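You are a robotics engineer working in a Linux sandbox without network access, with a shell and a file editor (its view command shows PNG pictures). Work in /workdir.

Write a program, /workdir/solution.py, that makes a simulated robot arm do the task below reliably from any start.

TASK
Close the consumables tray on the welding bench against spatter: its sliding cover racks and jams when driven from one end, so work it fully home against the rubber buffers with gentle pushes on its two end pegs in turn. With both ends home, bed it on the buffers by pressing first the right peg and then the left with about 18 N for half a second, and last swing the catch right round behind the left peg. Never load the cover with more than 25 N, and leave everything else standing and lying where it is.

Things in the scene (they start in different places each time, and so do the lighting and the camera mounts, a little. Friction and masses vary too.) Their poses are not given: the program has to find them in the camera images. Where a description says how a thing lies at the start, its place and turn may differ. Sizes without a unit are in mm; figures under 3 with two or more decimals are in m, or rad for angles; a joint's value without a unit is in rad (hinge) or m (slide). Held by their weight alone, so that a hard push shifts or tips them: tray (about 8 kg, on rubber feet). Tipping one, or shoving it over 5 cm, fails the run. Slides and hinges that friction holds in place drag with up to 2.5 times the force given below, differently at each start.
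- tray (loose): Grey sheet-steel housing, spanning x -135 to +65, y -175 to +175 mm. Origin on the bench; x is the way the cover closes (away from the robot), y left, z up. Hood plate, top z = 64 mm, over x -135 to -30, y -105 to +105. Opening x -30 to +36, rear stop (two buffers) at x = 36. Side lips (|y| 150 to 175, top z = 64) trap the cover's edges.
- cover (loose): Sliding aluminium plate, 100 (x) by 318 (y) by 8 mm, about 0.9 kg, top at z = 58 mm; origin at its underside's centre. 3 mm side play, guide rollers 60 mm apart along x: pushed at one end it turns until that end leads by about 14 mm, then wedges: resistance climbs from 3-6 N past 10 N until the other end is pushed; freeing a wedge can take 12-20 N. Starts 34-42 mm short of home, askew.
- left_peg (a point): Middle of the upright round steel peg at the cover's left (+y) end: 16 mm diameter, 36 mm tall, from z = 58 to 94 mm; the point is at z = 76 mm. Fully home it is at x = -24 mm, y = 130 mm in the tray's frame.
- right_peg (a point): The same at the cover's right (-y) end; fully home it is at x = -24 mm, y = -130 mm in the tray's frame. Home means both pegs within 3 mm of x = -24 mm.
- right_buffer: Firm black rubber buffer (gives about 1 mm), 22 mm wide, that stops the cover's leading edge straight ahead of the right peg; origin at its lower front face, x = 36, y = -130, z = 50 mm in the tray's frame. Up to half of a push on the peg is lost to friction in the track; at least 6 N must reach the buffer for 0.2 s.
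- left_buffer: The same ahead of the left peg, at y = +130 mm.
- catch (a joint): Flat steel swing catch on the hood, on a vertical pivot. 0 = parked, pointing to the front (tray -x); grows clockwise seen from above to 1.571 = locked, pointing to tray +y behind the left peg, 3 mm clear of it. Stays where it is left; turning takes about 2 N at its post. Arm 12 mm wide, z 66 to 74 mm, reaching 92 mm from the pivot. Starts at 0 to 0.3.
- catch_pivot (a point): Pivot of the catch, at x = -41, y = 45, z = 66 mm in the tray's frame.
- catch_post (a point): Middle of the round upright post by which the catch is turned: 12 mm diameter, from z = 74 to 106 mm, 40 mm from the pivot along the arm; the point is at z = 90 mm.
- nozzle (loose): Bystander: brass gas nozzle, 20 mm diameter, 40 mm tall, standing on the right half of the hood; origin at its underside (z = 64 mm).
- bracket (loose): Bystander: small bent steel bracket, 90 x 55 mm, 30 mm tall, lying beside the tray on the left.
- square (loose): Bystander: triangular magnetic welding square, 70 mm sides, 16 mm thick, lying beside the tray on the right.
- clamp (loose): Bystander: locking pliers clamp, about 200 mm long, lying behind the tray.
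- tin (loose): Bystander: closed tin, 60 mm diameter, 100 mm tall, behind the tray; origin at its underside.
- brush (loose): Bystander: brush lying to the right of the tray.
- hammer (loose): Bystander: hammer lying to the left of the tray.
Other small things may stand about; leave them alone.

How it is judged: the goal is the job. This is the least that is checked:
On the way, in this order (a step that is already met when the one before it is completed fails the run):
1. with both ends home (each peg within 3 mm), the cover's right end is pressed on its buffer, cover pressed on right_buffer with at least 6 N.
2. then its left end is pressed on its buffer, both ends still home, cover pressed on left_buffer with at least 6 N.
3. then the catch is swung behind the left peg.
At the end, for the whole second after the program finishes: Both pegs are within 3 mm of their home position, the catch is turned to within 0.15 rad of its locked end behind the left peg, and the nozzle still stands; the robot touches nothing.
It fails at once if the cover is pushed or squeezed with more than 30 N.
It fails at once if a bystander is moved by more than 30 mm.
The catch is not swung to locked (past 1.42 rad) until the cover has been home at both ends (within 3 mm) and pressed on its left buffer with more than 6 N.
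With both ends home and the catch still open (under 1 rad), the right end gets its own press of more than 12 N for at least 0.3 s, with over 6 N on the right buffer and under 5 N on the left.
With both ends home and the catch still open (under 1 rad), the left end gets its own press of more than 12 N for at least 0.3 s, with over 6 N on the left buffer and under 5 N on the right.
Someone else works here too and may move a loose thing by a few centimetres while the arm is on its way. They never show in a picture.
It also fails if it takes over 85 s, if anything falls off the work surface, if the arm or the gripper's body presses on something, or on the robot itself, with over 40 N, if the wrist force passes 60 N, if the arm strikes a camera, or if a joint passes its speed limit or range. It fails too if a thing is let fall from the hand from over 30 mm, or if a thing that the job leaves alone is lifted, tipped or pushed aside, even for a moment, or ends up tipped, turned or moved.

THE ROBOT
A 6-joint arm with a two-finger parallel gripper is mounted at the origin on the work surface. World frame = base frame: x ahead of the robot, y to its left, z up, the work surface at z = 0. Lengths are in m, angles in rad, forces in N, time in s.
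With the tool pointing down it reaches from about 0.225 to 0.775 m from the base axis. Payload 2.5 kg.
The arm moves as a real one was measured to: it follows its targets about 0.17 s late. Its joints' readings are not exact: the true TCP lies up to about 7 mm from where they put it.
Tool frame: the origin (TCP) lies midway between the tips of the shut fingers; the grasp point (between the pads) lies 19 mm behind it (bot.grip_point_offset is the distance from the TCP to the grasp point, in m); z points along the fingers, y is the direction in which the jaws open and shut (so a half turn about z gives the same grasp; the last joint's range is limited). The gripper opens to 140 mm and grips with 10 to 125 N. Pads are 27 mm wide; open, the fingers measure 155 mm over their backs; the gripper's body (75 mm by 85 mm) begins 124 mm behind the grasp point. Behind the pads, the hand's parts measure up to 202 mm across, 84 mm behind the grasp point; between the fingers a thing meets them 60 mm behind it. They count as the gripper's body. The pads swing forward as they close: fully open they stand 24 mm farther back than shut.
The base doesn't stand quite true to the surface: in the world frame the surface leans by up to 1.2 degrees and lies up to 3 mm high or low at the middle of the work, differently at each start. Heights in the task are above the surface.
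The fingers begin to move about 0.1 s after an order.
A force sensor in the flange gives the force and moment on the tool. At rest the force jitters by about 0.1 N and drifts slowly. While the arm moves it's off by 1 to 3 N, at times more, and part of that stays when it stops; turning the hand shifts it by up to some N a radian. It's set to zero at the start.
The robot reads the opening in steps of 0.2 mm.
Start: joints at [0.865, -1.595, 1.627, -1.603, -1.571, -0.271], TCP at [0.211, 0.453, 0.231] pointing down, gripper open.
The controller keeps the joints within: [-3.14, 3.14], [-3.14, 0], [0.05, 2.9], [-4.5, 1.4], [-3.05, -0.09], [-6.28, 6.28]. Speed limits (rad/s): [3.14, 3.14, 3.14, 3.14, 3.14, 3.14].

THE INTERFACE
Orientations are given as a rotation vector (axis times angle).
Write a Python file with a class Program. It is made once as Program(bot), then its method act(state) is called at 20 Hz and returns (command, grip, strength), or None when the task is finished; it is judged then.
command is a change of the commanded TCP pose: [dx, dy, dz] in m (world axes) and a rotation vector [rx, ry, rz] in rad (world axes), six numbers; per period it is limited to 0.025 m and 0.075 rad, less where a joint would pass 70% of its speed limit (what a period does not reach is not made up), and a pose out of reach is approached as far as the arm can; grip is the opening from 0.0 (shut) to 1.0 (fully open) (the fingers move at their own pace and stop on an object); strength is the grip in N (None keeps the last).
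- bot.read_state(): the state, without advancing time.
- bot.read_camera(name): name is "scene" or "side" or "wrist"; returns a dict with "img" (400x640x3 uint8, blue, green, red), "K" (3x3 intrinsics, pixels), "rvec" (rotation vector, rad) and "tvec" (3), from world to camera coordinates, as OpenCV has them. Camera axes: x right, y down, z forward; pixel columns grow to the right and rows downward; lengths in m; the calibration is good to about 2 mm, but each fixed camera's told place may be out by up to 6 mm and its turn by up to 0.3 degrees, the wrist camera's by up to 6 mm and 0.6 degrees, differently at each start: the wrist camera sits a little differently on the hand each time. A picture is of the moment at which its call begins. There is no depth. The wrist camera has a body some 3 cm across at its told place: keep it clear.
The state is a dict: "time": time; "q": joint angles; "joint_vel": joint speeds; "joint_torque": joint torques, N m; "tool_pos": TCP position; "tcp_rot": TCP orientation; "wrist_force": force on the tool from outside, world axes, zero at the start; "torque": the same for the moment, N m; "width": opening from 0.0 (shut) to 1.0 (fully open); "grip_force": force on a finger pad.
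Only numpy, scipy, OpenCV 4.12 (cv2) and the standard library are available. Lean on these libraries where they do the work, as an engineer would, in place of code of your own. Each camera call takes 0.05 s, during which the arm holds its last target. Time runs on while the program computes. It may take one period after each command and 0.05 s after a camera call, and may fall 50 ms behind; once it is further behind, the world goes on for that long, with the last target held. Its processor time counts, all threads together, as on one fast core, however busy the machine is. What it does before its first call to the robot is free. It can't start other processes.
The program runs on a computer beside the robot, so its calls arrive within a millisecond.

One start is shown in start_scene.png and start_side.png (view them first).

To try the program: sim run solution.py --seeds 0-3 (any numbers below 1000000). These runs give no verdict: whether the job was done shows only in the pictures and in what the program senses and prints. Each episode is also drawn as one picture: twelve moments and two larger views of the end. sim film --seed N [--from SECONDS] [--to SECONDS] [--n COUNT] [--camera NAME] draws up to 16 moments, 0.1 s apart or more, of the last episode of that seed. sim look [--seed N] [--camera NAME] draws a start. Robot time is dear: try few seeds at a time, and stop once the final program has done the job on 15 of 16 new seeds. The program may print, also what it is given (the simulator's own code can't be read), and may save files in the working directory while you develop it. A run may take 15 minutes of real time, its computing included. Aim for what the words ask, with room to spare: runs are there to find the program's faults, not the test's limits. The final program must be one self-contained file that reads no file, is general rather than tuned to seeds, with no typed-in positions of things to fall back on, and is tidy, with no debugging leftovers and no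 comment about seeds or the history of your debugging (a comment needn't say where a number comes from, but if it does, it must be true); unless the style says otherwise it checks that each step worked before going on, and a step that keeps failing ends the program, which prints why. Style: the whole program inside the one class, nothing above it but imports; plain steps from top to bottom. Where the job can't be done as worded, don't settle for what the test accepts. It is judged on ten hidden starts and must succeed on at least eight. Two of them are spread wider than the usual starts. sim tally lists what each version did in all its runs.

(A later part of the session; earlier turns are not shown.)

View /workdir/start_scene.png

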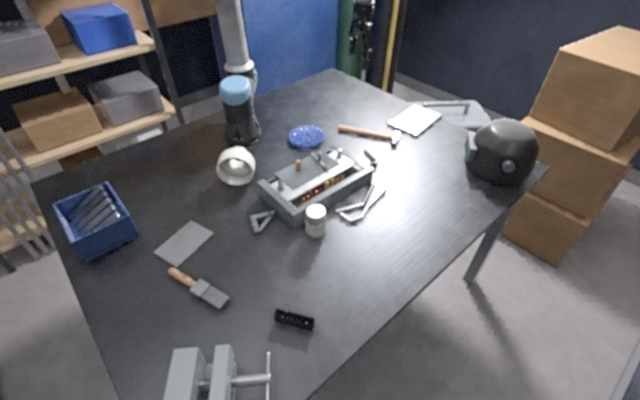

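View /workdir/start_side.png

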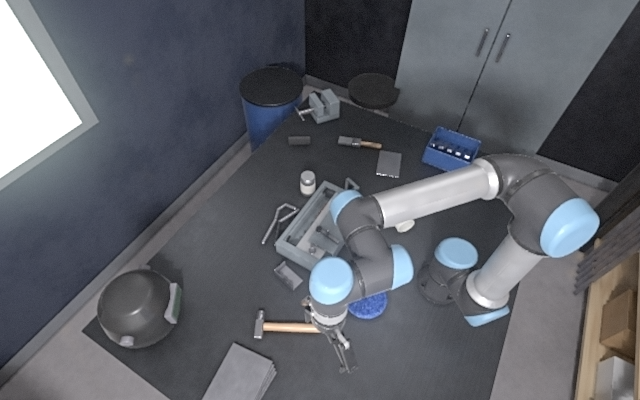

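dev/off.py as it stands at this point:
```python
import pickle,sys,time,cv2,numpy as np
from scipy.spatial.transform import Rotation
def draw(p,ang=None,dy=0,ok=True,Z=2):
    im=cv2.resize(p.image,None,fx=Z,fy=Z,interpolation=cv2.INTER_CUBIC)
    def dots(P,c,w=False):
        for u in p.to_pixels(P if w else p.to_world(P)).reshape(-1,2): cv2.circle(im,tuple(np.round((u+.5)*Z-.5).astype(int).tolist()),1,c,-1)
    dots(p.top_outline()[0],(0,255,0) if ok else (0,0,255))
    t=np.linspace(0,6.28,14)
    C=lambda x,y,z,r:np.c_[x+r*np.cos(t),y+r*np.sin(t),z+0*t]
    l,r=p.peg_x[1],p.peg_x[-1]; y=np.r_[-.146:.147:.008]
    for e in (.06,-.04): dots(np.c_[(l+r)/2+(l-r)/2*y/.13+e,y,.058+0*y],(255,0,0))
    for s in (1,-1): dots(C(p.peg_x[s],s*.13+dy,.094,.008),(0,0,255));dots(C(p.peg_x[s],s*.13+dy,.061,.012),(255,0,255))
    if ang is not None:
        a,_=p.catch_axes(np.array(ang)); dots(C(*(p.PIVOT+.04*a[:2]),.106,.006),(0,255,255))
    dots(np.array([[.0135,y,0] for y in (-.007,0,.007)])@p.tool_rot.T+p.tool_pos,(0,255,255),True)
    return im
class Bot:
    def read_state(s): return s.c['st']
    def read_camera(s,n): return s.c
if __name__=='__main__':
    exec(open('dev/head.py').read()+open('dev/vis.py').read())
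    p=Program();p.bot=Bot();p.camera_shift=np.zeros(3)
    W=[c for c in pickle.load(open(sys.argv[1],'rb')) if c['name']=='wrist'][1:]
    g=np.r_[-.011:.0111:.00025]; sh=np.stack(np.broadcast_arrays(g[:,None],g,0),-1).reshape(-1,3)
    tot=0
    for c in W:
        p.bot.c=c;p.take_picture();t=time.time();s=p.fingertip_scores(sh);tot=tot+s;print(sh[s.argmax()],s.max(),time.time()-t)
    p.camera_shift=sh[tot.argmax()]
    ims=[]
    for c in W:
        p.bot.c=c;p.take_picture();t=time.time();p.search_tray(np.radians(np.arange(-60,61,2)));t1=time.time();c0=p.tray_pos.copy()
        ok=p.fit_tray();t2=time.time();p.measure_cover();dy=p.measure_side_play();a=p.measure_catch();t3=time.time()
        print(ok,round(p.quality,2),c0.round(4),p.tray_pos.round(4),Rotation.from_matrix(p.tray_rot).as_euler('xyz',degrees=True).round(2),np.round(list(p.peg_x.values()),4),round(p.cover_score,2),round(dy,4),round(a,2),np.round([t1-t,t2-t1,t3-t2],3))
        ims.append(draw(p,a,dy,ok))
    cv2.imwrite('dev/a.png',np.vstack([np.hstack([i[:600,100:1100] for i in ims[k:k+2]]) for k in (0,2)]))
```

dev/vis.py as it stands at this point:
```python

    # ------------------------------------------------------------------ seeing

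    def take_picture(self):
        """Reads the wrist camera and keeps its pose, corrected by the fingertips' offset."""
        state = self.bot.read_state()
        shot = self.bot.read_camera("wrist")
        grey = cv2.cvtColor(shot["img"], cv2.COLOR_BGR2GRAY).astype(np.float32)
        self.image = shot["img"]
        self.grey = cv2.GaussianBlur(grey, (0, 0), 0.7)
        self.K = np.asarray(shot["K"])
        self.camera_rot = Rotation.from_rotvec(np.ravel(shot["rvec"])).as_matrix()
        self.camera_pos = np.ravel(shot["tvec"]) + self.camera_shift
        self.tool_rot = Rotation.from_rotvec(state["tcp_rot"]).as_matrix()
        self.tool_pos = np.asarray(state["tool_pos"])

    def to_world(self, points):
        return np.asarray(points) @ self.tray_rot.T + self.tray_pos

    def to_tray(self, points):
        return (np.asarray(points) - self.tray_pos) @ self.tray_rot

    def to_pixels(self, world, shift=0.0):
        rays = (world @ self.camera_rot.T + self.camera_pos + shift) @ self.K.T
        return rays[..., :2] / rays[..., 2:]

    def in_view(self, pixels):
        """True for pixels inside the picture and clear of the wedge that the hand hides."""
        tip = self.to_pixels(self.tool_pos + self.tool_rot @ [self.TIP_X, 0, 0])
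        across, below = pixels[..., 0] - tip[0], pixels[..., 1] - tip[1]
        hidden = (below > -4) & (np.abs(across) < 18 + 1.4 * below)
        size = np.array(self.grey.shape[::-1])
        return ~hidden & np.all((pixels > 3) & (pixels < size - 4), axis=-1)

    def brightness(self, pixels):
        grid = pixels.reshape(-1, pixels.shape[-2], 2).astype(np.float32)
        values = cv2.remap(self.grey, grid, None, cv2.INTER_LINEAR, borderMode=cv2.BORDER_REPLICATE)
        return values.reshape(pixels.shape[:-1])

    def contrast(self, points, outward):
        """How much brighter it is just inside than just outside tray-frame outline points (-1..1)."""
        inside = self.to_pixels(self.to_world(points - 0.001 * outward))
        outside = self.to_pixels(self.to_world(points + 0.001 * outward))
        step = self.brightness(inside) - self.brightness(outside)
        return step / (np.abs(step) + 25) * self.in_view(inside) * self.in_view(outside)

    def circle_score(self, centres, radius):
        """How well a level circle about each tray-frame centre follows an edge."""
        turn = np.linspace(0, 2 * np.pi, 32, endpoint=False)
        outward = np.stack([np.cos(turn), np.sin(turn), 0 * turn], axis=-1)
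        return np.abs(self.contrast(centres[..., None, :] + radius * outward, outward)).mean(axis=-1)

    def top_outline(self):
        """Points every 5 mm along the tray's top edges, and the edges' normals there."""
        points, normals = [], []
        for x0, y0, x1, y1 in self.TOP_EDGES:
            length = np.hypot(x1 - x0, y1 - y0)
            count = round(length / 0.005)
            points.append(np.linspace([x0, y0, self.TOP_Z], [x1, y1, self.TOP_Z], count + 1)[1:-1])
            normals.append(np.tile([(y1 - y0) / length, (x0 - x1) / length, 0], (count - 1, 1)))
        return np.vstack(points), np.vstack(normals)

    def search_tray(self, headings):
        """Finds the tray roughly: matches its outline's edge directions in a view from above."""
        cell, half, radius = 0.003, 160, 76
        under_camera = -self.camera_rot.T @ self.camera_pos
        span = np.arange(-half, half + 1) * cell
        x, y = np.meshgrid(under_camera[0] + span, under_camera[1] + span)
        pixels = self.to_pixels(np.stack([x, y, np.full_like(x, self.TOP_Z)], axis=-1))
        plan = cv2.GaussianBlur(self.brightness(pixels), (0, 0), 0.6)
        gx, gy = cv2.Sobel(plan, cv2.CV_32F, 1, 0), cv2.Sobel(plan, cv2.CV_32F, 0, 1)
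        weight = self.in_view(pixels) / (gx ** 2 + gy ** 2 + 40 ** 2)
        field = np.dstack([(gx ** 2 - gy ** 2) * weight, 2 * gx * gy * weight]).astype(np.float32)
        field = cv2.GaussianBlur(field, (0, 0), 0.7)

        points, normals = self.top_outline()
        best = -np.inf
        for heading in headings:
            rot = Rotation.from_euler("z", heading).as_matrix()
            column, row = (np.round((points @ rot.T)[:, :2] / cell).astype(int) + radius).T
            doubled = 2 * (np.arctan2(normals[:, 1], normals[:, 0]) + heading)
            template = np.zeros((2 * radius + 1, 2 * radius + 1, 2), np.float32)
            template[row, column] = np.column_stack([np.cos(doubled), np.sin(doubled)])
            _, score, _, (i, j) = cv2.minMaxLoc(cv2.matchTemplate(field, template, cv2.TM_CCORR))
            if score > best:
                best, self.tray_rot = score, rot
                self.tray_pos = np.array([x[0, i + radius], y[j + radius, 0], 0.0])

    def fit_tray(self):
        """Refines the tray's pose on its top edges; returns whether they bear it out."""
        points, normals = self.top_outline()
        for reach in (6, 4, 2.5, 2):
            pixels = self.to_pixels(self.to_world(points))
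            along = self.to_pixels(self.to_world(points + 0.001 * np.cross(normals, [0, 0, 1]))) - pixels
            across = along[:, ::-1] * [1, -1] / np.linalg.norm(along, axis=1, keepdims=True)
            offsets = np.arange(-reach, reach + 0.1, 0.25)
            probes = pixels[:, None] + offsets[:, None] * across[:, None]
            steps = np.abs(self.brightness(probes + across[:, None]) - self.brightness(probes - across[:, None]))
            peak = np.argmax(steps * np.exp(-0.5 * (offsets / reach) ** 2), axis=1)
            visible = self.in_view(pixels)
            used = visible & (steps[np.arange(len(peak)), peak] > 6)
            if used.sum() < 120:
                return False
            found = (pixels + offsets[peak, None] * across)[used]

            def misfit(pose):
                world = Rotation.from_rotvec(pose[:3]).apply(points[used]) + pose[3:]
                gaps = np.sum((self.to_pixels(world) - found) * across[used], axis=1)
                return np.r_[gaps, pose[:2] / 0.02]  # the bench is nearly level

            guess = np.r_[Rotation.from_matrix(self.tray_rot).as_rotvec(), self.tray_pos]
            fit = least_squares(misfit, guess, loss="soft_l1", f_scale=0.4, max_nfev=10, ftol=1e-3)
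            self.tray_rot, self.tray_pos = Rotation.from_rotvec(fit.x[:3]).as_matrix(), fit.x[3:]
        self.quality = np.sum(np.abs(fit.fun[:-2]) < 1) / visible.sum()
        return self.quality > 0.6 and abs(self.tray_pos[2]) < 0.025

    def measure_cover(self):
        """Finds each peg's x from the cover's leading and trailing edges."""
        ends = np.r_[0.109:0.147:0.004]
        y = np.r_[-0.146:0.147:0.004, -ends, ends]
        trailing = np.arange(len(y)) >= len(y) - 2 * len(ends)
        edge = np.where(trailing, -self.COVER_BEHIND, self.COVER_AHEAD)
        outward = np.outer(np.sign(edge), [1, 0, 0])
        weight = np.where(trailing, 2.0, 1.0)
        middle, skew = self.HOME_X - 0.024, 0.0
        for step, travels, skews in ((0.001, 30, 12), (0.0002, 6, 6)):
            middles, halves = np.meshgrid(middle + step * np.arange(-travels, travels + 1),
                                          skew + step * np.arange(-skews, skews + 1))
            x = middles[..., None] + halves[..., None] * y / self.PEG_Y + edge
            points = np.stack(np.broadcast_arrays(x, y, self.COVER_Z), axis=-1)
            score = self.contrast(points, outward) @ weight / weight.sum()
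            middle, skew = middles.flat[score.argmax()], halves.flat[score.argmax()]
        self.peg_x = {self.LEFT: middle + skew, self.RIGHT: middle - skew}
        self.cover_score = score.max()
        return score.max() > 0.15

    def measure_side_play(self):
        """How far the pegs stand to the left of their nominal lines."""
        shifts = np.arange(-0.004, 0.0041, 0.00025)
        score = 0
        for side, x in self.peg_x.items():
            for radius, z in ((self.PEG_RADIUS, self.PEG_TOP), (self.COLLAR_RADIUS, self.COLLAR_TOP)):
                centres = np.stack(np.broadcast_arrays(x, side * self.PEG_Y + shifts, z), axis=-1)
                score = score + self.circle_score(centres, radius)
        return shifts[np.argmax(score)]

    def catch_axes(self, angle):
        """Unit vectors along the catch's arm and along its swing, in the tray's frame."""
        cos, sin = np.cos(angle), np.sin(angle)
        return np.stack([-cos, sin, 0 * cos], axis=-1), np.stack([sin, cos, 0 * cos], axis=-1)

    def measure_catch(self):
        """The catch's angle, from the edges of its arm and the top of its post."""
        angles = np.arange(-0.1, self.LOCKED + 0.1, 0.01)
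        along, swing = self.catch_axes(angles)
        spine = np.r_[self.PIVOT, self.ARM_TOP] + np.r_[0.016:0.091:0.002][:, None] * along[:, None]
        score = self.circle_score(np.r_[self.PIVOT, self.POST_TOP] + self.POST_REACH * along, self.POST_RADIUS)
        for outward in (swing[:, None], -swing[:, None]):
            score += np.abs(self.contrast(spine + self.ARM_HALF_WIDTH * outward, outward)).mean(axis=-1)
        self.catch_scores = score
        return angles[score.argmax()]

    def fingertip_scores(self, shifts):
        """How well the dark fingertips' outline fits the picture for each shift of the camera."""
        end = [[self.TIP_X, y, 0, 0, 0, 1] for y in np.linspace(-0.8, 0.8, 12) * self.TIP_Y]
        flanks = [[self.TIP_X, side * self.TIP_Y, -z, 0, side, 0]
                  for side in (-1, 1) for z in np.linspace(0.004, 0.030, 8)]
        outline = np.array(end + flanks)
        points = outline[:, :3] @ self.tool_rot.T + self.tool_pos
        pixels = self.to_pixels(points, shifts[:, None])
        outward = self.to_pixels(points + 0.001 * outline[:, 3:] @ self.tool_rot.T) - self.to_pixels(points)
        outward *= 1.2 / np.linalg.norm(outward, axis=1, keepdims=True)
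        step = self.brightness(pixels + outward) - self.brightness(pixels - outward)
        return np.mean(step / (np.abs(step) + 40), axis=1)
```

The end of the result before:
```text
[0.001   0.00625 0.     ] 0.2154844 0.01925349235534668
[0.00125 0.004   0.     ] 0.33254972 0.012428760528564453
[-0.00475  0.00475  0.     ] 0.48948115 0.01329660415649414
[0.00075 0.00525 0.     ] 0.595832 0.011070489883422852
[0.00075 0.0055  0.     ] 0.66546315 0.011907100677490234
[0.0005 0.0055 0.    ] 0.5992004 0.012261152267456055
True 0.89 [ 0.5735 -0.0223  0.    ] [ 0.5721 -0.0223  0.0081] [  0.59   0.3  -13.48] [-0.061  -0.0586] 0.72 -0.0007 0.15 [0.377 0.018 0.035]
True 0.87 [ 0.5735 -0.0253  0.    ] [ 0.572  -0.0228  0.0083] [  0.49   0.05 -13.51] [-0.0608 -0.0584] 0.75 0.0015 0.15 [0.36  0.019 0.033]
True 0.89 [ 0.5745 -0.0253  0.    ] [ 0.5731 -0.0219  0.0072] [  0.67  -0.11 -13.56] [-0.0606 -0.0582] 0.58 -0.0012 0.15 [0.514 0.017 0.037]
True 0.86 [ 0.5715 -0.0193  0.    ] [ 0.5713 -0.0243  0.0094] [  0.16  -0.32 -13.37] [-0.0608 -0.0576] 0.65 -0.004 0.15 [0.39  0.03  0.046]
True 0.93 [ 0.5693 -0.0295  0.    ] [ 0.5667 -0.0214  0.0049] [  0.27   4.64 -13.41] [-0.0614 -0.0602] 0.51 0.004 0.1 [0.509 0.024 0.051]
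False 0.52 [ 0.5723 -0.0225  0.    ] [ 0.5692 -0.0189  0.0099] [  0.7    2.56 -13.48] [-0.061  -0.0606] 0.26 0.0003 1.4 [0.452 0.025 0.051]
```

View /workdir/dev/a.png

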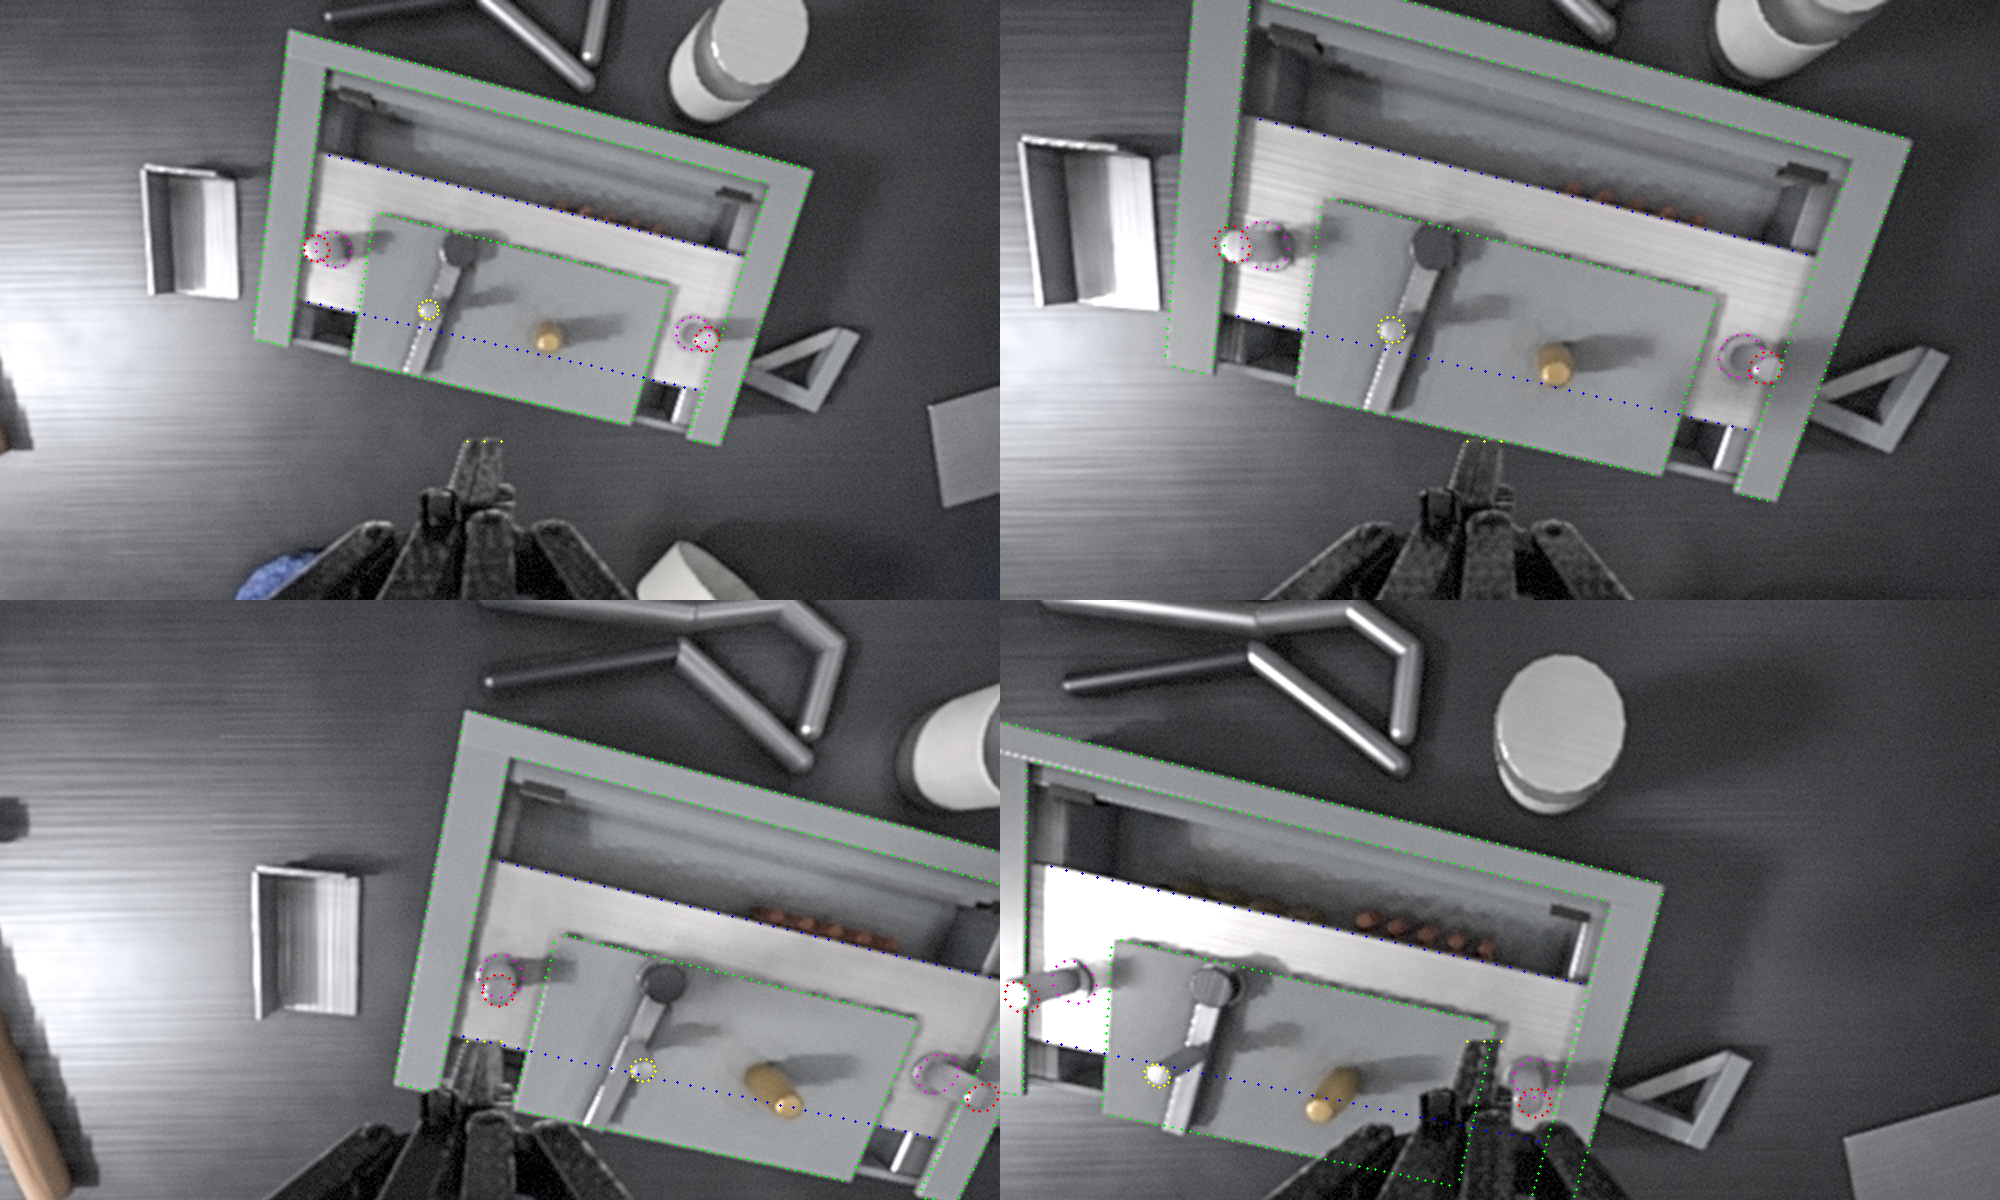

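```bash
cd /workdir; python3 - <<'E'
s=open('dev/vis.py').read()
a=s.index('    def measure_side_play'); b=s.index('    def catch_axes')
open('dev/vis.py','w').write(s[:a]+s[b:])
E
cat > dev/main.py <<'E'

    HOVER_Z, PEG_PUSH_Z, POST_PUSH_Z = 0.128, 0.076, 0.086
    GAP = 0.007

    def __init__(self, bot):
        self.bot = bot
        self.camera_shift = np.zeros(3)
        self.tray_rot = self.tray_pos = None
        self.steps = self.job()
        self.state = bot.read_state()
        self.target = np.array(self.state["tool_pos"])
        self.target_rot = Rotation.from_rotvec(self.state["tcp_rot"])

    def act(self, state):
        self.state = state
        try:
            return next(self.steps), 0.0, 80.0
        except StopIteration:
            return None

    def job(self):
        yield from self.travel([[0.45, 0.0, 0.27]], 0.0, speed=0.45)
        self.look()
        yield from self.travel([self.to_world([-0.065, 0, 0.14])], self.heading())
        self.look()
        self.calibrate()
        self.look()
        side = min(self.peg_x, key=self.peg_x.get)
        for _ in range(7):
            goal = min(self.peg_x[-side] + 0.010, self.HOME_X)
            yield from self.get_behind_peg(side)
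            yield from self.push(side, goal)
            side = -side
            if min(self.peg_x.values()) > self.HOME_X - 0.0012: break
        for side in (-1, 1):
            yield from self.get_behind_peg(side)
            yield from self.press(side)

    def calibrate(self):
        span = np.arange(-0.010, 0.0101, 0.00025)
        shifts = np.stack(np.broadcast_arrays(span[:, None], span, 0), axis=-1).reshape(-1, 3)
        s = self.fingertip_scores(shifts)
        self.camera_shift = shifts[s.argmax()]
        print(self.camera_shift, s.max())

    def heading(self):
        return np.arctan2(self.tray_rot[1, 0], self.tray_rot[0, 0])

    def look(self):
        self.take_picture()
        if self.tray_rot is None or not self.fit_tray():
            self.search_tray(np.radians(np.arange(-60, 61, 2)))
            assert self.fit_tray()
        self.measure_cover()

    def get_behind_peg(self, side):
        spot = lambda z: self.to_world([self.peg_x[side] - self.PEG_RADIUS - self.TIP_X - self.GAP, side * self.PEG_Y, z])
        here = self.to_tray(self.target)
        path = [spot(self.HOVER_Z)]
        if here[2] < self.HOVER_Z - 0.005:
            path.insert(0, self.to_world([here[0] - 0.003, here[1], self.HOVER_Z]))
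        yield from self.travel(path, self.heading())
        self.look()
        yield from self.travel([spot(self.PEG_PUSH_Z)], self.heading(), speed=0.1)

    def push(self, side, goal):
        zero = self.state["wrist_force"]
        ahead = self.tray_rot[:, 0]
        x0 = self.peg_x[side]
        while True:
            force = (zero - self.state["wrist_force"]) @ ahead
            x = self.to_tray(self.target)[0] + self.TIP_X + self.PEG_RADIUS
            if force > 12 or x > goal + 0.002: break
            v = 0.012 if x < self.HOME_X - 0.005 else 0.003
            yield self.step(self.target + ahead * v * self.DT)
        yield from self.pause(0.4)
        self.look()
        yield from self.travel([self.target - 0.005 * ahead], self.heading())
        self.look()

    def press(self, side):
        zero = self.state["wrist_force"]
        ahead = self.tray_rot[:, 0]
        n = 0
        for _ in range(160):
            force = (zero - self.state["wrist_force"]) @ ahead
            x = self.to_tray(self.target)[0] + self.TIP_X + self.PEG_RADIUS
            v = 0.01 if x < self.peg_x[side] - 0.003 and force < 2 else (18 - force) * 0.00012
            n += force > 17
            if n > 12: break
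            yield self.step(self.target + ahead * v * self.DT)
        self.look()
        yield from self.travel([self.target - 0.005 * ahead], self.heading())
        self.look()

    def step(self, position, rot=None):
        rot = self.target_rot if rot is None else rot
        command = np.r_[position - self.target, (rot * self.target_rot.inv()).as_rotvec()]
        self.target, self.target_rot = np.array(position), rot
        return command

    def pause(self, seconds):
        for _ in range(round(seconds / self.DT)):
            yield np.zeros(6)

    def travel(self, path, heading, speed=0.3):
        start_rot = self.target_rot
        turn = (Rotation.from_euler("xz", [np.pi, heading]) * start_rot.inv()).as_rotvec()
        for point in path:
            start = self.target
            duration = max(1.5 * np.linalg.norm(point - start) / speed, 1.5 * np.linalg.norm(turn) / 1.0, 0.4)
            count = int(np.ceil(duration / self.DT))
            for u in np.arange(1, count + 1) / count:
                s = u * u * (3 - 2 * u)
                yield self.step(start + s * (point - start), Rotation.from_rotvec(s * turn) * start_rot)
            start_rot, turn = self.target_rot, np.zeros(3)
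        yield from self.pause(0.35)
E
cat > dev/dbg.py <<'E'

import pickle as _pk, os as _os
_Base = Program
class _Bot:
    def __init__(s, b): s.b = b; s.last=None
    def read_state(s): s.st = s.b.read_state(); return s.st
    def read_camera(s, n):
        c = s.b.read_camera(n); s.last = dict(c, st=s.st, name=n); return c
class Program(_Base):
    def __init__(s, bot):
        s._log = []; s._shots = []
        _Base.__init__(s, _Bot(bot))
    def look(s, *a, **k):
        r = None
        try:
            r = _Base.look(s, *a, **k)
        finally:
            c = s.bot.last
            c['fit'] = {k: getattr(s, k, None) for k in ('tray_rot', 'tray_pos', 'peg_x', 'camera_shift', 'catch')}
            s._shots.append(c)
            if getattr(s,'peg_x',None): print('  [%.1f] tray' % s.state['time'], (s.tray_pos*1000).round(1), Rotation.from_matrix(s.tray_rot).as_euler('xyz', degrees=True).round(1), 'L %.1f R %.1f' % (s.peg_x[1]*1000+24, s.peg_x[-1]*1000+24), 'tcp', (s.to_tray(s.tool_pos)*1000).round(1), 'catch %.2f'%s.measure_catch())
        return r
    def _save(s):
        i = 0
        while _os.path.exists(f'/workdir/dev/r{i}.pkl'): i += 1
        _pk.dump((s._log, s._shots), open(f'/workdir/dev/r{i}.pkl', 'wb')); print('saved', i)
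    def act(s, st):
        try: r = _Base.act(s, st)
        except BaseException:
            s._save(); raise
        s._log.append((st, s.target.copy(), s.tray_rot, s.tray_pos))
        if r is None: s._save()
        return r
E
cat > dev/plot.py <<'E'
import pickle,sys,numpy as np,cv2
log,shots=pickle.load(open(f'dev/r{sys.argv[1]}.pkl','rb'))
t0,t1=float(sys.argv[2]),float(sys.argv[3]); k=int(sys.argv[4]) if len(sys.argv)>4 else 1
for st,tg,R,p in log[::k]:
    if t0<=st['time']<=t1 and R is not None:
        print('%.2f'%st['time'],((tg-p)@R*1000).round(2),((st['tool_pos']-p)@R*1000).round(2),(st['wrist_force']@R).round(1))
E
cat dev/head.py dev/main.py dev/vis.py dev/dbg.py > dev/t.py; sim run dev/t.py --seeds 1; python3 -c "import matplotlib"
```

```text
seed 1: ran (48.1 s, 0.35 s of it while the program computed)
  peaks (forces smoothed over 0.04 s; joint_speed as a share of its limit): {'wrist_N': 21.1, 'joint_speed': 0.35}
  printed:
      [2.1] tray [582.  -18.8   6.4] [-0.2  0.6 13.2] L -38.6 R -39.4 tcp [-127.1   47.7  262.4] catch 0.17
      [3.6] tray [581.1 -20.2   5.5] [-0.1  0.6 13.2] L -39.4 R -39.4 tcp [-63.9   1.6 141.1] catch 0.16
    [-0.00375  0.00475  0.     ] 0.39718524
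      [3.6] tray [586.3 -22.8   4.4] [-0.2  0.6 13.2] L -39.4 R -39.4 tcp [-68.4   5.  142.1] catch 0.15
      [4.7] tray [587.1 -21.6   4.6] [-0.1  0.5 13.3] L -38.4 R -40.0 tcp [-92.5 129.  127.7] catch 0.18
      [7.8] tray [586.9 -21.5   4.6] [ 0.2  0.9 13.3] L -25.2 R -38.4 tcp [-72.9 130.6  74.8] catch 0.19
      [8.7] tray [586.9 -21.6   4.2] [ 0.   0.8 13.3] L -25.4 R -38.6 tcp [-77.4 130.1  75.7] catch 0.18
      [10.8] tray [584.9 -24.    3.4] [-0.5  1.  13.2] L -26.2 R -37.4 tcp [ -88.9 -129.   127.5] catch 0.16
      [15.0] tray [584.6 -23.6   2.5] [-0.1  1.4 13.2] L -22.8 R -11.6 tcp [ -59.4 -130.3   77.1] catch 0.17
      [15.8] tray [584.6 -23.6   2.2] [-0.1  1.4 13.2] L -23.8 R -11.4 tcp [ -64.  -130.    77.5] catch 0.16
      [17.9] tray [587.2 -21.6   5. ] [ 0.2  0.6 13.3] L -22.0 R -12.4 tcp [-77.3 129.1 125.6] catch 0.23
      [23.2] tray [587.2 -21.6   4.4] [ 0.1  0.8 13.2] L 0.4 R -9.6 tcp [-46.9 130.2  76.4] catch 0.20
      [24.1] tray [586.9 -21.7   4. ] [ 0.   1.  13.3] L 0.2 R -9.8 tcp [-50.3 129.8  77.1] catch 0.18
      [26.1] tray [584.8 -23.9   3.2] [-0.4  1.  13.3] L -0.2 R -8.2 tcp [ -59.8 -129.   127.9] catch 0.17
      [30.4] tray [585.4 -23.3   2.8] [-0.   1.1 13.3] L -0.2 R 0.6 tcp [ -47.  -130.2   77.1] catch 0.17
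      [31.2] tray [584.9 -23.9   3.2] [-0.5  1.3 13.2] L -0.2 R 0.2 tcp [ -49.9 -130.3   75.5] catch 0.16
      [32.4] tray [585.  -23.6   2.8] [-0.2  1.  13.2] L -0.2 R 1.0 tcp [ -51.7 -129.4  129.4] catch 0.17
      [37.9] tray [585.3 -23.8   3.3] [-0.6  1.3 13.1] L -0.6 R 0.6 tcp [ -46.8 -130.4   74.1] catch 0.16
      [38.6] tray [584.6 -23.9   2.9] [-0.3  1.3 13.2] L -0.4 R 0.8 tcp [ -49.5 -130.1   75.2] catch 0.17
      [40.8] tray [587.3 -21.7   4.5] [-0.   0.5 13.3] L 0.8 R -0.4 tcp [-54.  129.  126.5] catch 0.22
      [46.0] tray [587.2 -21.5   4.6] [ 0.3  0.9 13.3] L 1.0 R -0.2 tcp [-46.6 130.4  74.6] catch 0.22
      [46.8] tray [586.9 -21.7   4.4] [ 0.2  0.8 13.3] L 0.6 R -0.2 tcp [-49.7 130.3  75.2] catch 0.21
    saved 0
seed 1 drawn, picture: /workdir/pics/film_3_1.png
1 run
Traceback (most recent call last):
  File "<string>", line 1, in <module>
    import matplotlib
ModuleNotFoundError: No module named 'matplotlib'
```

```bash
cd /workdir; cat > dev/plot.py <<'E'
import pickle,sys,numpy as np,cv2
rows=[]
for r in sys.argv[1:]:
    log,shots=pickle.load(open(f'dev/r{r}.pkl','rb'))
    H=420;im=np.full((H,1900,3),255,np.uint8);T=log[-1][0]['time'];X=lambda t:int(30+t/T*1860)
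    for f in range(-10,30,5): y=int(300-f*10);cv2.line(im,(0,y),(1900,y),(210,210,210));cv2.putText(im,str(f),(0,y),0,.4,0)
    for t in range(0,int(T)+1,2): cv2.line(im,(X(t),0),(X(t),H),(230,230,230));cv2.putText(im,str(t),(X(t),H-5),0,.4,0)
    L=[l for l in log if l[2] is not None]
    for k,c in enumerate([(0,0,255),(0,160,0),(255,0,0)]):
        cv2.polylines(im,[np.array([[X(st['time']),int(300+10*(st['wrist_force']@R)[k])] for st,tg,R,p in L])],0,c,1,cv2.LINE_AA)
    cv2.polylines(im,[np.array([[X(st['time']),int(20-2000*(((st['tool_pos']-p)@R)[0]+.0455))] for st,tg,R,p in L])],0,(0,0,0),1,cv2.LINE_AA)
    rows.append(im)
cv2.imwrite('dev/a.png',np.vstack(rows))
E
cat > dev/tab.py <<'E'
import pickle,sys,numpy as np,cv2
log,shots=pickle.load(open(f'dev/r{sys.argv[1]}.pkl','rb'))
t0,t1=float(sys.argv[2]),float(sys.argv[3]); k=int(sys.argv[4]) if len(sys.argv)>4 else 1
for st,tg,R,p in log[::k]:
    if t0<=st['time']<=t1 and R is not None:
        print('%.2f'%st['time'],((tg-p)@R*1000).round(2),((st['tool_pos']-p)@R*1000).round(2),(st['wrist_force']@R).round(1))
E
python3 dev/plot.py 0; python3 dev/tab.py 0 5.6 8.2 2; echo; python3 dev/tab.py 0 22 23.8 1; echo;  python3 dev/tab.py 0 33.4 38.6 2
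```

View /workdir/dev/a.png

View /workdir/pics/film_3_1.png

```text
5.65 [-90.9 130.   76. ] [-91.01 129.97  78.18] [-3.5  0.3 -0.6]
5.75 [-90.9 130.   76. ] [-90.98 130.    76.64] [-3.2  0.5  0.1]
5.85 [-90.9 130.   76. ] [-90.93 130.    76.19] [-3.5  0.2  0.3]
5.95 [-89.7 130.   76. ] [-90.9  129.99  76.06] [-3.7  0.4  0. ]
6.05 [-88.5 130.   76. ] [-90.53 130.    76.02] [-3.5  0.4  0.3]
6.15 [-87.3 130.   76. ] [-89.63 130.    76.01] [-3.7  0.4  0.2]
6.25 [-86.1 130.   76. ] [-88.52 129.99  76.02] [-3.7  0.6  0.4]
6.35 [-84.9 130.   76. ] [-87.37 129.99  76.  ] [-3.9  0.1 -0.4]
6.45 [-83.7 130.   76. ] [-86.18 129.99  75.99] [-3.7  0.3  0.1]
6.55 [-82.5 130.   76. ] [-85.15 130.02  75.96] [-5.4  0.7  1.5]
6.65 [-81.3 130.   76. ] [-83.96 130.    75.97] [-5.6  0.6  1.5]
6.75 [-80.1 130.   76. ] [-82.76 130.01  75.96] [-5.5  0.6  1.5]
6.85 [-78.9 130.   76. ] [-81.55 130.01  75.96] [-5.6  0.7  1.3]
6.95 [-77.7 130.   76. ] [-80.35 130.01  75.96] [-5.6  0.8  1.3]
7.05 [-76.5 130.   76. ] [-79.16 130.01  75.95] [-5.4  0.2  1.1]
7.15 [-75.3 130.   76. ] [-77.97 130.07  75.96] [-5.9  1.2  1.8]
7.25 [-74.1 130.   76. ] [-76.77 130.13  75.95] [-6.4  1.6  1.7]
7.35 [-72.9 130.   76. ] [-75.59 130.21  75.93] [-6.3  1.5  1.3]
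7.45 [-72.3 130.   76. ] [-74.43 130.23  75.88] [-6.3  2.1  1.5]
7.55 [-72.3 130.   76. ] [-73.4  130.27  75.88] [-7.3  2.3  2.1]
7.65 [-72.3 130.   76. ] [-72.93 130.29  75.87] [-7.6  2.3  2.6]
7.75 [-72.3 130.   76. ] [-72.77 130.29  75.87] [-7.9  2.1  2.9]
7.85 [-72.65 130.31  74.93] [-72.86 130.6   74.8 ] [-7.9  2.6  2.7]
8.00 [-74.02 130.31  74.92] [-72.87 130.6   74.81] [-7.3  2.6  2.7]
8.10 [-75.86 130.31  74.91] [-73.12 130.42  74.85] [-3.6  0.2  0.3]
8.20 [-77.22 130.31  74.9 ] [-74.2  130.31  74.92] [-3.1  0.6 -0.1]

22.00 [-47.65 130.    76.  ] [-48.55 130.28  75.82] [-5.6  1.7  0.3]
22.05 [-47.5 130.   76. ] [-48.4  130.28  75.82] [-5.5  1.5  0. ]
22.10 [-47.35 130.    76.  ] [-48.24 130.28  75.83] [-5.5  2.1  0.2]
22.15 [-47.2 130.   76. ] [-48.1  130.27  75.82] [-5.7  2.   0.3]
22.20 [-47.05 130.    76.  ] [-47.95 130.26  75.82] [-5.7  1.8  0.5]
22.25 [-46.9 130.   76. ] [-47.8  130.27  75.82] [-5.4  2.1  0.1]
22.30 [-46.75 130.    76.  ] [-47.64 130.27  75.83] [-5.5  2.1  0.2]
22.35 [-46.6 130.   76. ] [-47.5  130.26  75.83] [-5.5  1.8  0.4]
22.40 [-46.45 130.    76.  ] [-47.35 130.27  75.82] [-6.2  2.3  0.3]
22.45 [-46.3 130.   76. ] [-47.27 130.29  75.79] [-6.9  2.   0.8]
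22.50 [-46.15 130.    76.  ] [-47.19 130.28  75.8 ] [-8.   2.3  1.9]
22.55 [-46. 130.  76.] [-47.12 130.29  75.79] [-9.   2.2  2.5]
22.60 [-45.85 130.    76.  ] [-47.05 130.27  75.78] [-10.    2.6   3.4]
22.65 [-45.7 130.   76. ] [-47.   130.28  75.77] [-11.3   2.3   3.8]
22.70 [-45.55 130.    76.  ] [-46.93 130.29  75.76] [-12.3   2.3   4.8]
22.75 [-45.4 130.   76. ] [-46.88 130.29  75.74] [-13.2   2.5   5.6]
22.80 [-45.25 130.    76.  ] [-46.82 130.27  75.75] [-14.4   2.8   6.4]
22.85 [-45.25 130.    76.  ] [-46.75 130.3   75.73] [-15.3   2.3   7. ]
22.90 [-45.25 130.    76.  ] [-46.69 130.29  75.73] [-16.3   2.8   8.1]
22.95 [-45.25 130.    76.  ] [-46.66 130.3   75.72] [-17.1   2.9   8.8]
23.00 [-45.25 130.    76.  ] [-46.63 130.29  75.72] [-18.    2.7   9. ]
23.05 [-45.25 130.    76.  ] [-46.61 130.3   75.72] [-18.1   3.1   9. ]
23.10 [-45.25 130.    76.  ] [-46.6  130.29  75.71] [-18.3   2.8   9.3]
23.15 [-45.25 130.    76.  ] [-46.59 130.29  75.72] [-18.7   2.9   9.6]
23.20 [-45.25 130.    76.  ] [-46.59 130.3   75.72] [-18.4   3.    9.4]
23.25 [-45.82 129.94  76.68] [-46.94 130.23  76.4 ] [-18.5   2.6   9.5]
23.35 [-46.38 129.94  76.68] [-46.94 130.22  76.41] [-18.4   2.8   9.4]
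23.40 [-47.18 129.94  76.68] [-46.96 130.21  76.42] [-17.7   2.7   8.8]
23.45 [-48.1  129.93  76.68] [-47.03 130.17  76.42] [-15.8   2.9   7.6]
23.50 [-49.02 129.93  76.67] [-47.17 130.17  76.45] [-12.6   2.5   4.9]
23.55 [-49.82 129.93  76.67] [-47.38 130.19  76.49] [-7.8  2.2  2.1]
23.60 [-50.39 129.93  76.67] [-47.73 130.16  76.53] [-4.   0.9 -0.1]
23.65 [-50.6  129.93  76.67] [-48.18 129.99  76.66] [-3.8  0.3  0.2]
23.70 [-50.6  129.93  76.67] [-48.88 129.95  76.67] [-3.3  0.5 -0.2]
23.75 [-50.6  129.93  76.67] [-49.51 129.94  76.67] [-3.4  0.3  0. ]
23.80 [-50.6  129.93  76.67] [-49.96 129.95  76.68] [-3.3  0.2  0. ]

33.45 [ -51.5 -130.    76. ] [ -51.56 -129.95   77.08] [-3.   0.2 -0. ]
33.55 [ -51.5 -130.    76. ] [ -51.53 -129.98   76.32] [-3.4  0.7  0.2]
33.65 [ -51. -130.   76.] [ -51.52 -129.99   76.08] [-3.7  0.4  0.3]
33.75 [ -50. -130.   76.] [ -51.38 -129.94   76.03] [-3.8  0.4 -0.1]
33.85 [ -49. -130.   76.] [ -50.85 -130.     76.01] [-3.2  0.   0.1]
33.95 [ -48. -130.   76.] [ -50.   -130.01   76.  ] [-3.7 -0.   0.2]
34.05 [ -47. -130.   76.] [ -49.05 -130.01   76.  ] [-3.6 -0.1  0.1]
34.15 [ -46.78 -130.     76.  ] [ -48.07 -130.01   75.99] [-3.5  0.3 -0.2]
34.25 [ -46.57 -130.     76.  ] [ -47.3  -130.01   75.99] [-3.7  0.1  0.2]
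34.35 [ -46.35 -130.     76.  ] [ -46.91 -130.     75.99] [-4.1 -0.3  0.3]
34.45 [ -46.16 -130.     76.  ] [ -46.81 -130.02   75.96] [-6.2  0.5  1.5]
34.55 [ -45.99 -130.     76.  ] [ -46.74 -130.02   75.96] [-7.9  0.8  2.4]
34.65 [ -45.83 -130.     76.  ] [ -46.66 -130.03   75.95] [-9.1  0.8  3.7]
34.75 [ -45.69 -130.     76.  ] [ -46.61 -130.03   75.95] [-10.3   1.2   3.9]
34.85 [ -45.56 -130.     76.  ] [ -46.57 -130.04   75.94] [-11.3   1.3   4.5]
34.95 [ -45.45 -130.     76.  ] [ -46.52 -130.05   75.94] [-12.3   1.1   5. ]
35.05 [ -45.34 -130.     76.  ] [ -46.47 -130.06   75.93] [-13.4   1.6   5.4]
35.15 [ -45.25 -130.     76.  ] [ -46.44 -130.06   75.93] [-13.7   1.7   6. ]
35.25 [ -45.16 -130.     76.  ] [ -46.41 -130.06   75.92] [-14.9   2.    6.6]
35.35 [ -45.08 -130.     76.  ] [ -46.38 -130.08   75.93] [-15.2   2.    6.7]
35.45 [ -45.01 -130.     76.  ] [ -46.35 -130.08   75.93] [-16.1   2.3   7.2]
35.55 [ -44.95 -130.     76.  ] [ -46.31 -130.08   75.94] [-16.9   2.2   7.5]
35.65 [ -44.9 -130.    76. ] [ -46.3  -130.09   75.92] [-17.4   2.2   7.6]
35.75 [ -44.85 -130.     76.  ] [ -46.28 -130.08   75.92] [-17.6   2.5   8.1]
35.85 [ -44.8 -130.    76. ] [ -46.25 -130.08   75.91] [-17.8   2.7   8. ]
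35.95 [ -44.76 -130.     76.  ] [ -46.25 -130.08   75.92] [-18.5   2.5   8.5]
36.05 [ -44.72 -130.     76.  ] [ -46.23 -130.09   75.92] [-18.7   2.6   8.7]
36.15 [ -44.69 -130.     76.  ] [ -46.22 -130.09   75.91] [-19.    2.7   8.7]
36.25 [ -44.66 -130.     76.  ] [ -46.2  -130.09   75.92] [-19.2   2.7   8.9]
36.35 [ -44.63 -130.     76.  ] [ -46.2  -130.09   75.92] [-19.6   2.9   9.2]
36.45 [ -44.61 -130.     76.  ] [ -46.19 -130.09   75.91] [-19.9   2.9   9.4]
36.55 [ -44.59 -130.     76.  ] [ -46.17 -130.11   75.92] [-20.1   2.9   9.4]
36.65 [ -44.57 -130.     76.  ] [ -46.18 -130.1    75.9 ] [-19.9   3.1   9.3]
36.75 [ -44.55 -130.     76.  ] [ -46.16 -130.1    75.92] [-20.2   2.8   9.7]
36.85 [ -44.53 -130.     76.  ] [ -46.16 -130.09   75.9 ] [-20.    3.    9.8]
36.95 [ -44.52 -130.     76.  ] [ -46.15 -130.1    75.91] [-20.4   2.5   9.5]
37.05 [ -44.5 -130.    76. ] [ -46.15 -130.1    75.91] [-20.5   2.9   9.9]
37.15 [ -44.49 -130.     76.  ] [ -46.14 -130.11   75.91] [-20.4   2.9   9.8]
37.25 [ -44.47 -130.     76.  ] [ -46.14 -130.12   75.92] [-20.7   3.2  10. ]
37.35 [ -44.46 -130.     76.  ] [ -46.13 -130.1    75.92] [-20.8   2.8  10.1]
37.45 [ -44.45 -130.     76.  ] [ -46.13 -130.1    75.91] [-21.1   2.9   9.9]
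37.55 [ -44.45 -130.     76.  ] [ -46.13 -130.1    75.9 ] [-21.1   3.1  10.1]
37.65 [ -44.44 -130.     76.  ] [ -46.12 -130.11   75.92] [-21.    2.9  10.1]
37.75 [ -44.43 -130.     76.  ] [ -46.12 -130.1    75.92] [-21.3   2.9   9.9]
37.85 [ -45.27 -130.34   74.26] [ -46.75 -130.45   74.15] [-21.3   3.   10.1]
38.00 [ -46.64 -130.34   74.25] [ -46.77 -130.49   74.17] [-20.5   2.9   9.9]
38.10 [ -48.48 -130.35   74.24] [ -46.98 -130.5    74.18] [-15.7   1.8   6.7]
38.20 [ -49.84 -130.35   74.23] [ -47.41 -130.44   74.24] [-6.1  0.4  1.1]
38.30 [ -50.06 -130.35   74.23] [ -48.37 -130.39   74.26] [-3.5  0.1  0.1]
38.40 [ -50.06 -130.35   74.23] [ -49.43 -130.36   74.23] [-3.4 -0.4 -0.1]
38.50 [ -50.06 -130.35   74.23] [ -49.85 -130.35   74.23] [-3.4 -0.3 -0. ]
38.60 [ -50.06 -130.35   74.23] [ -49.99 -130.35   74.23] [-3.3  0.2  0.1]
```

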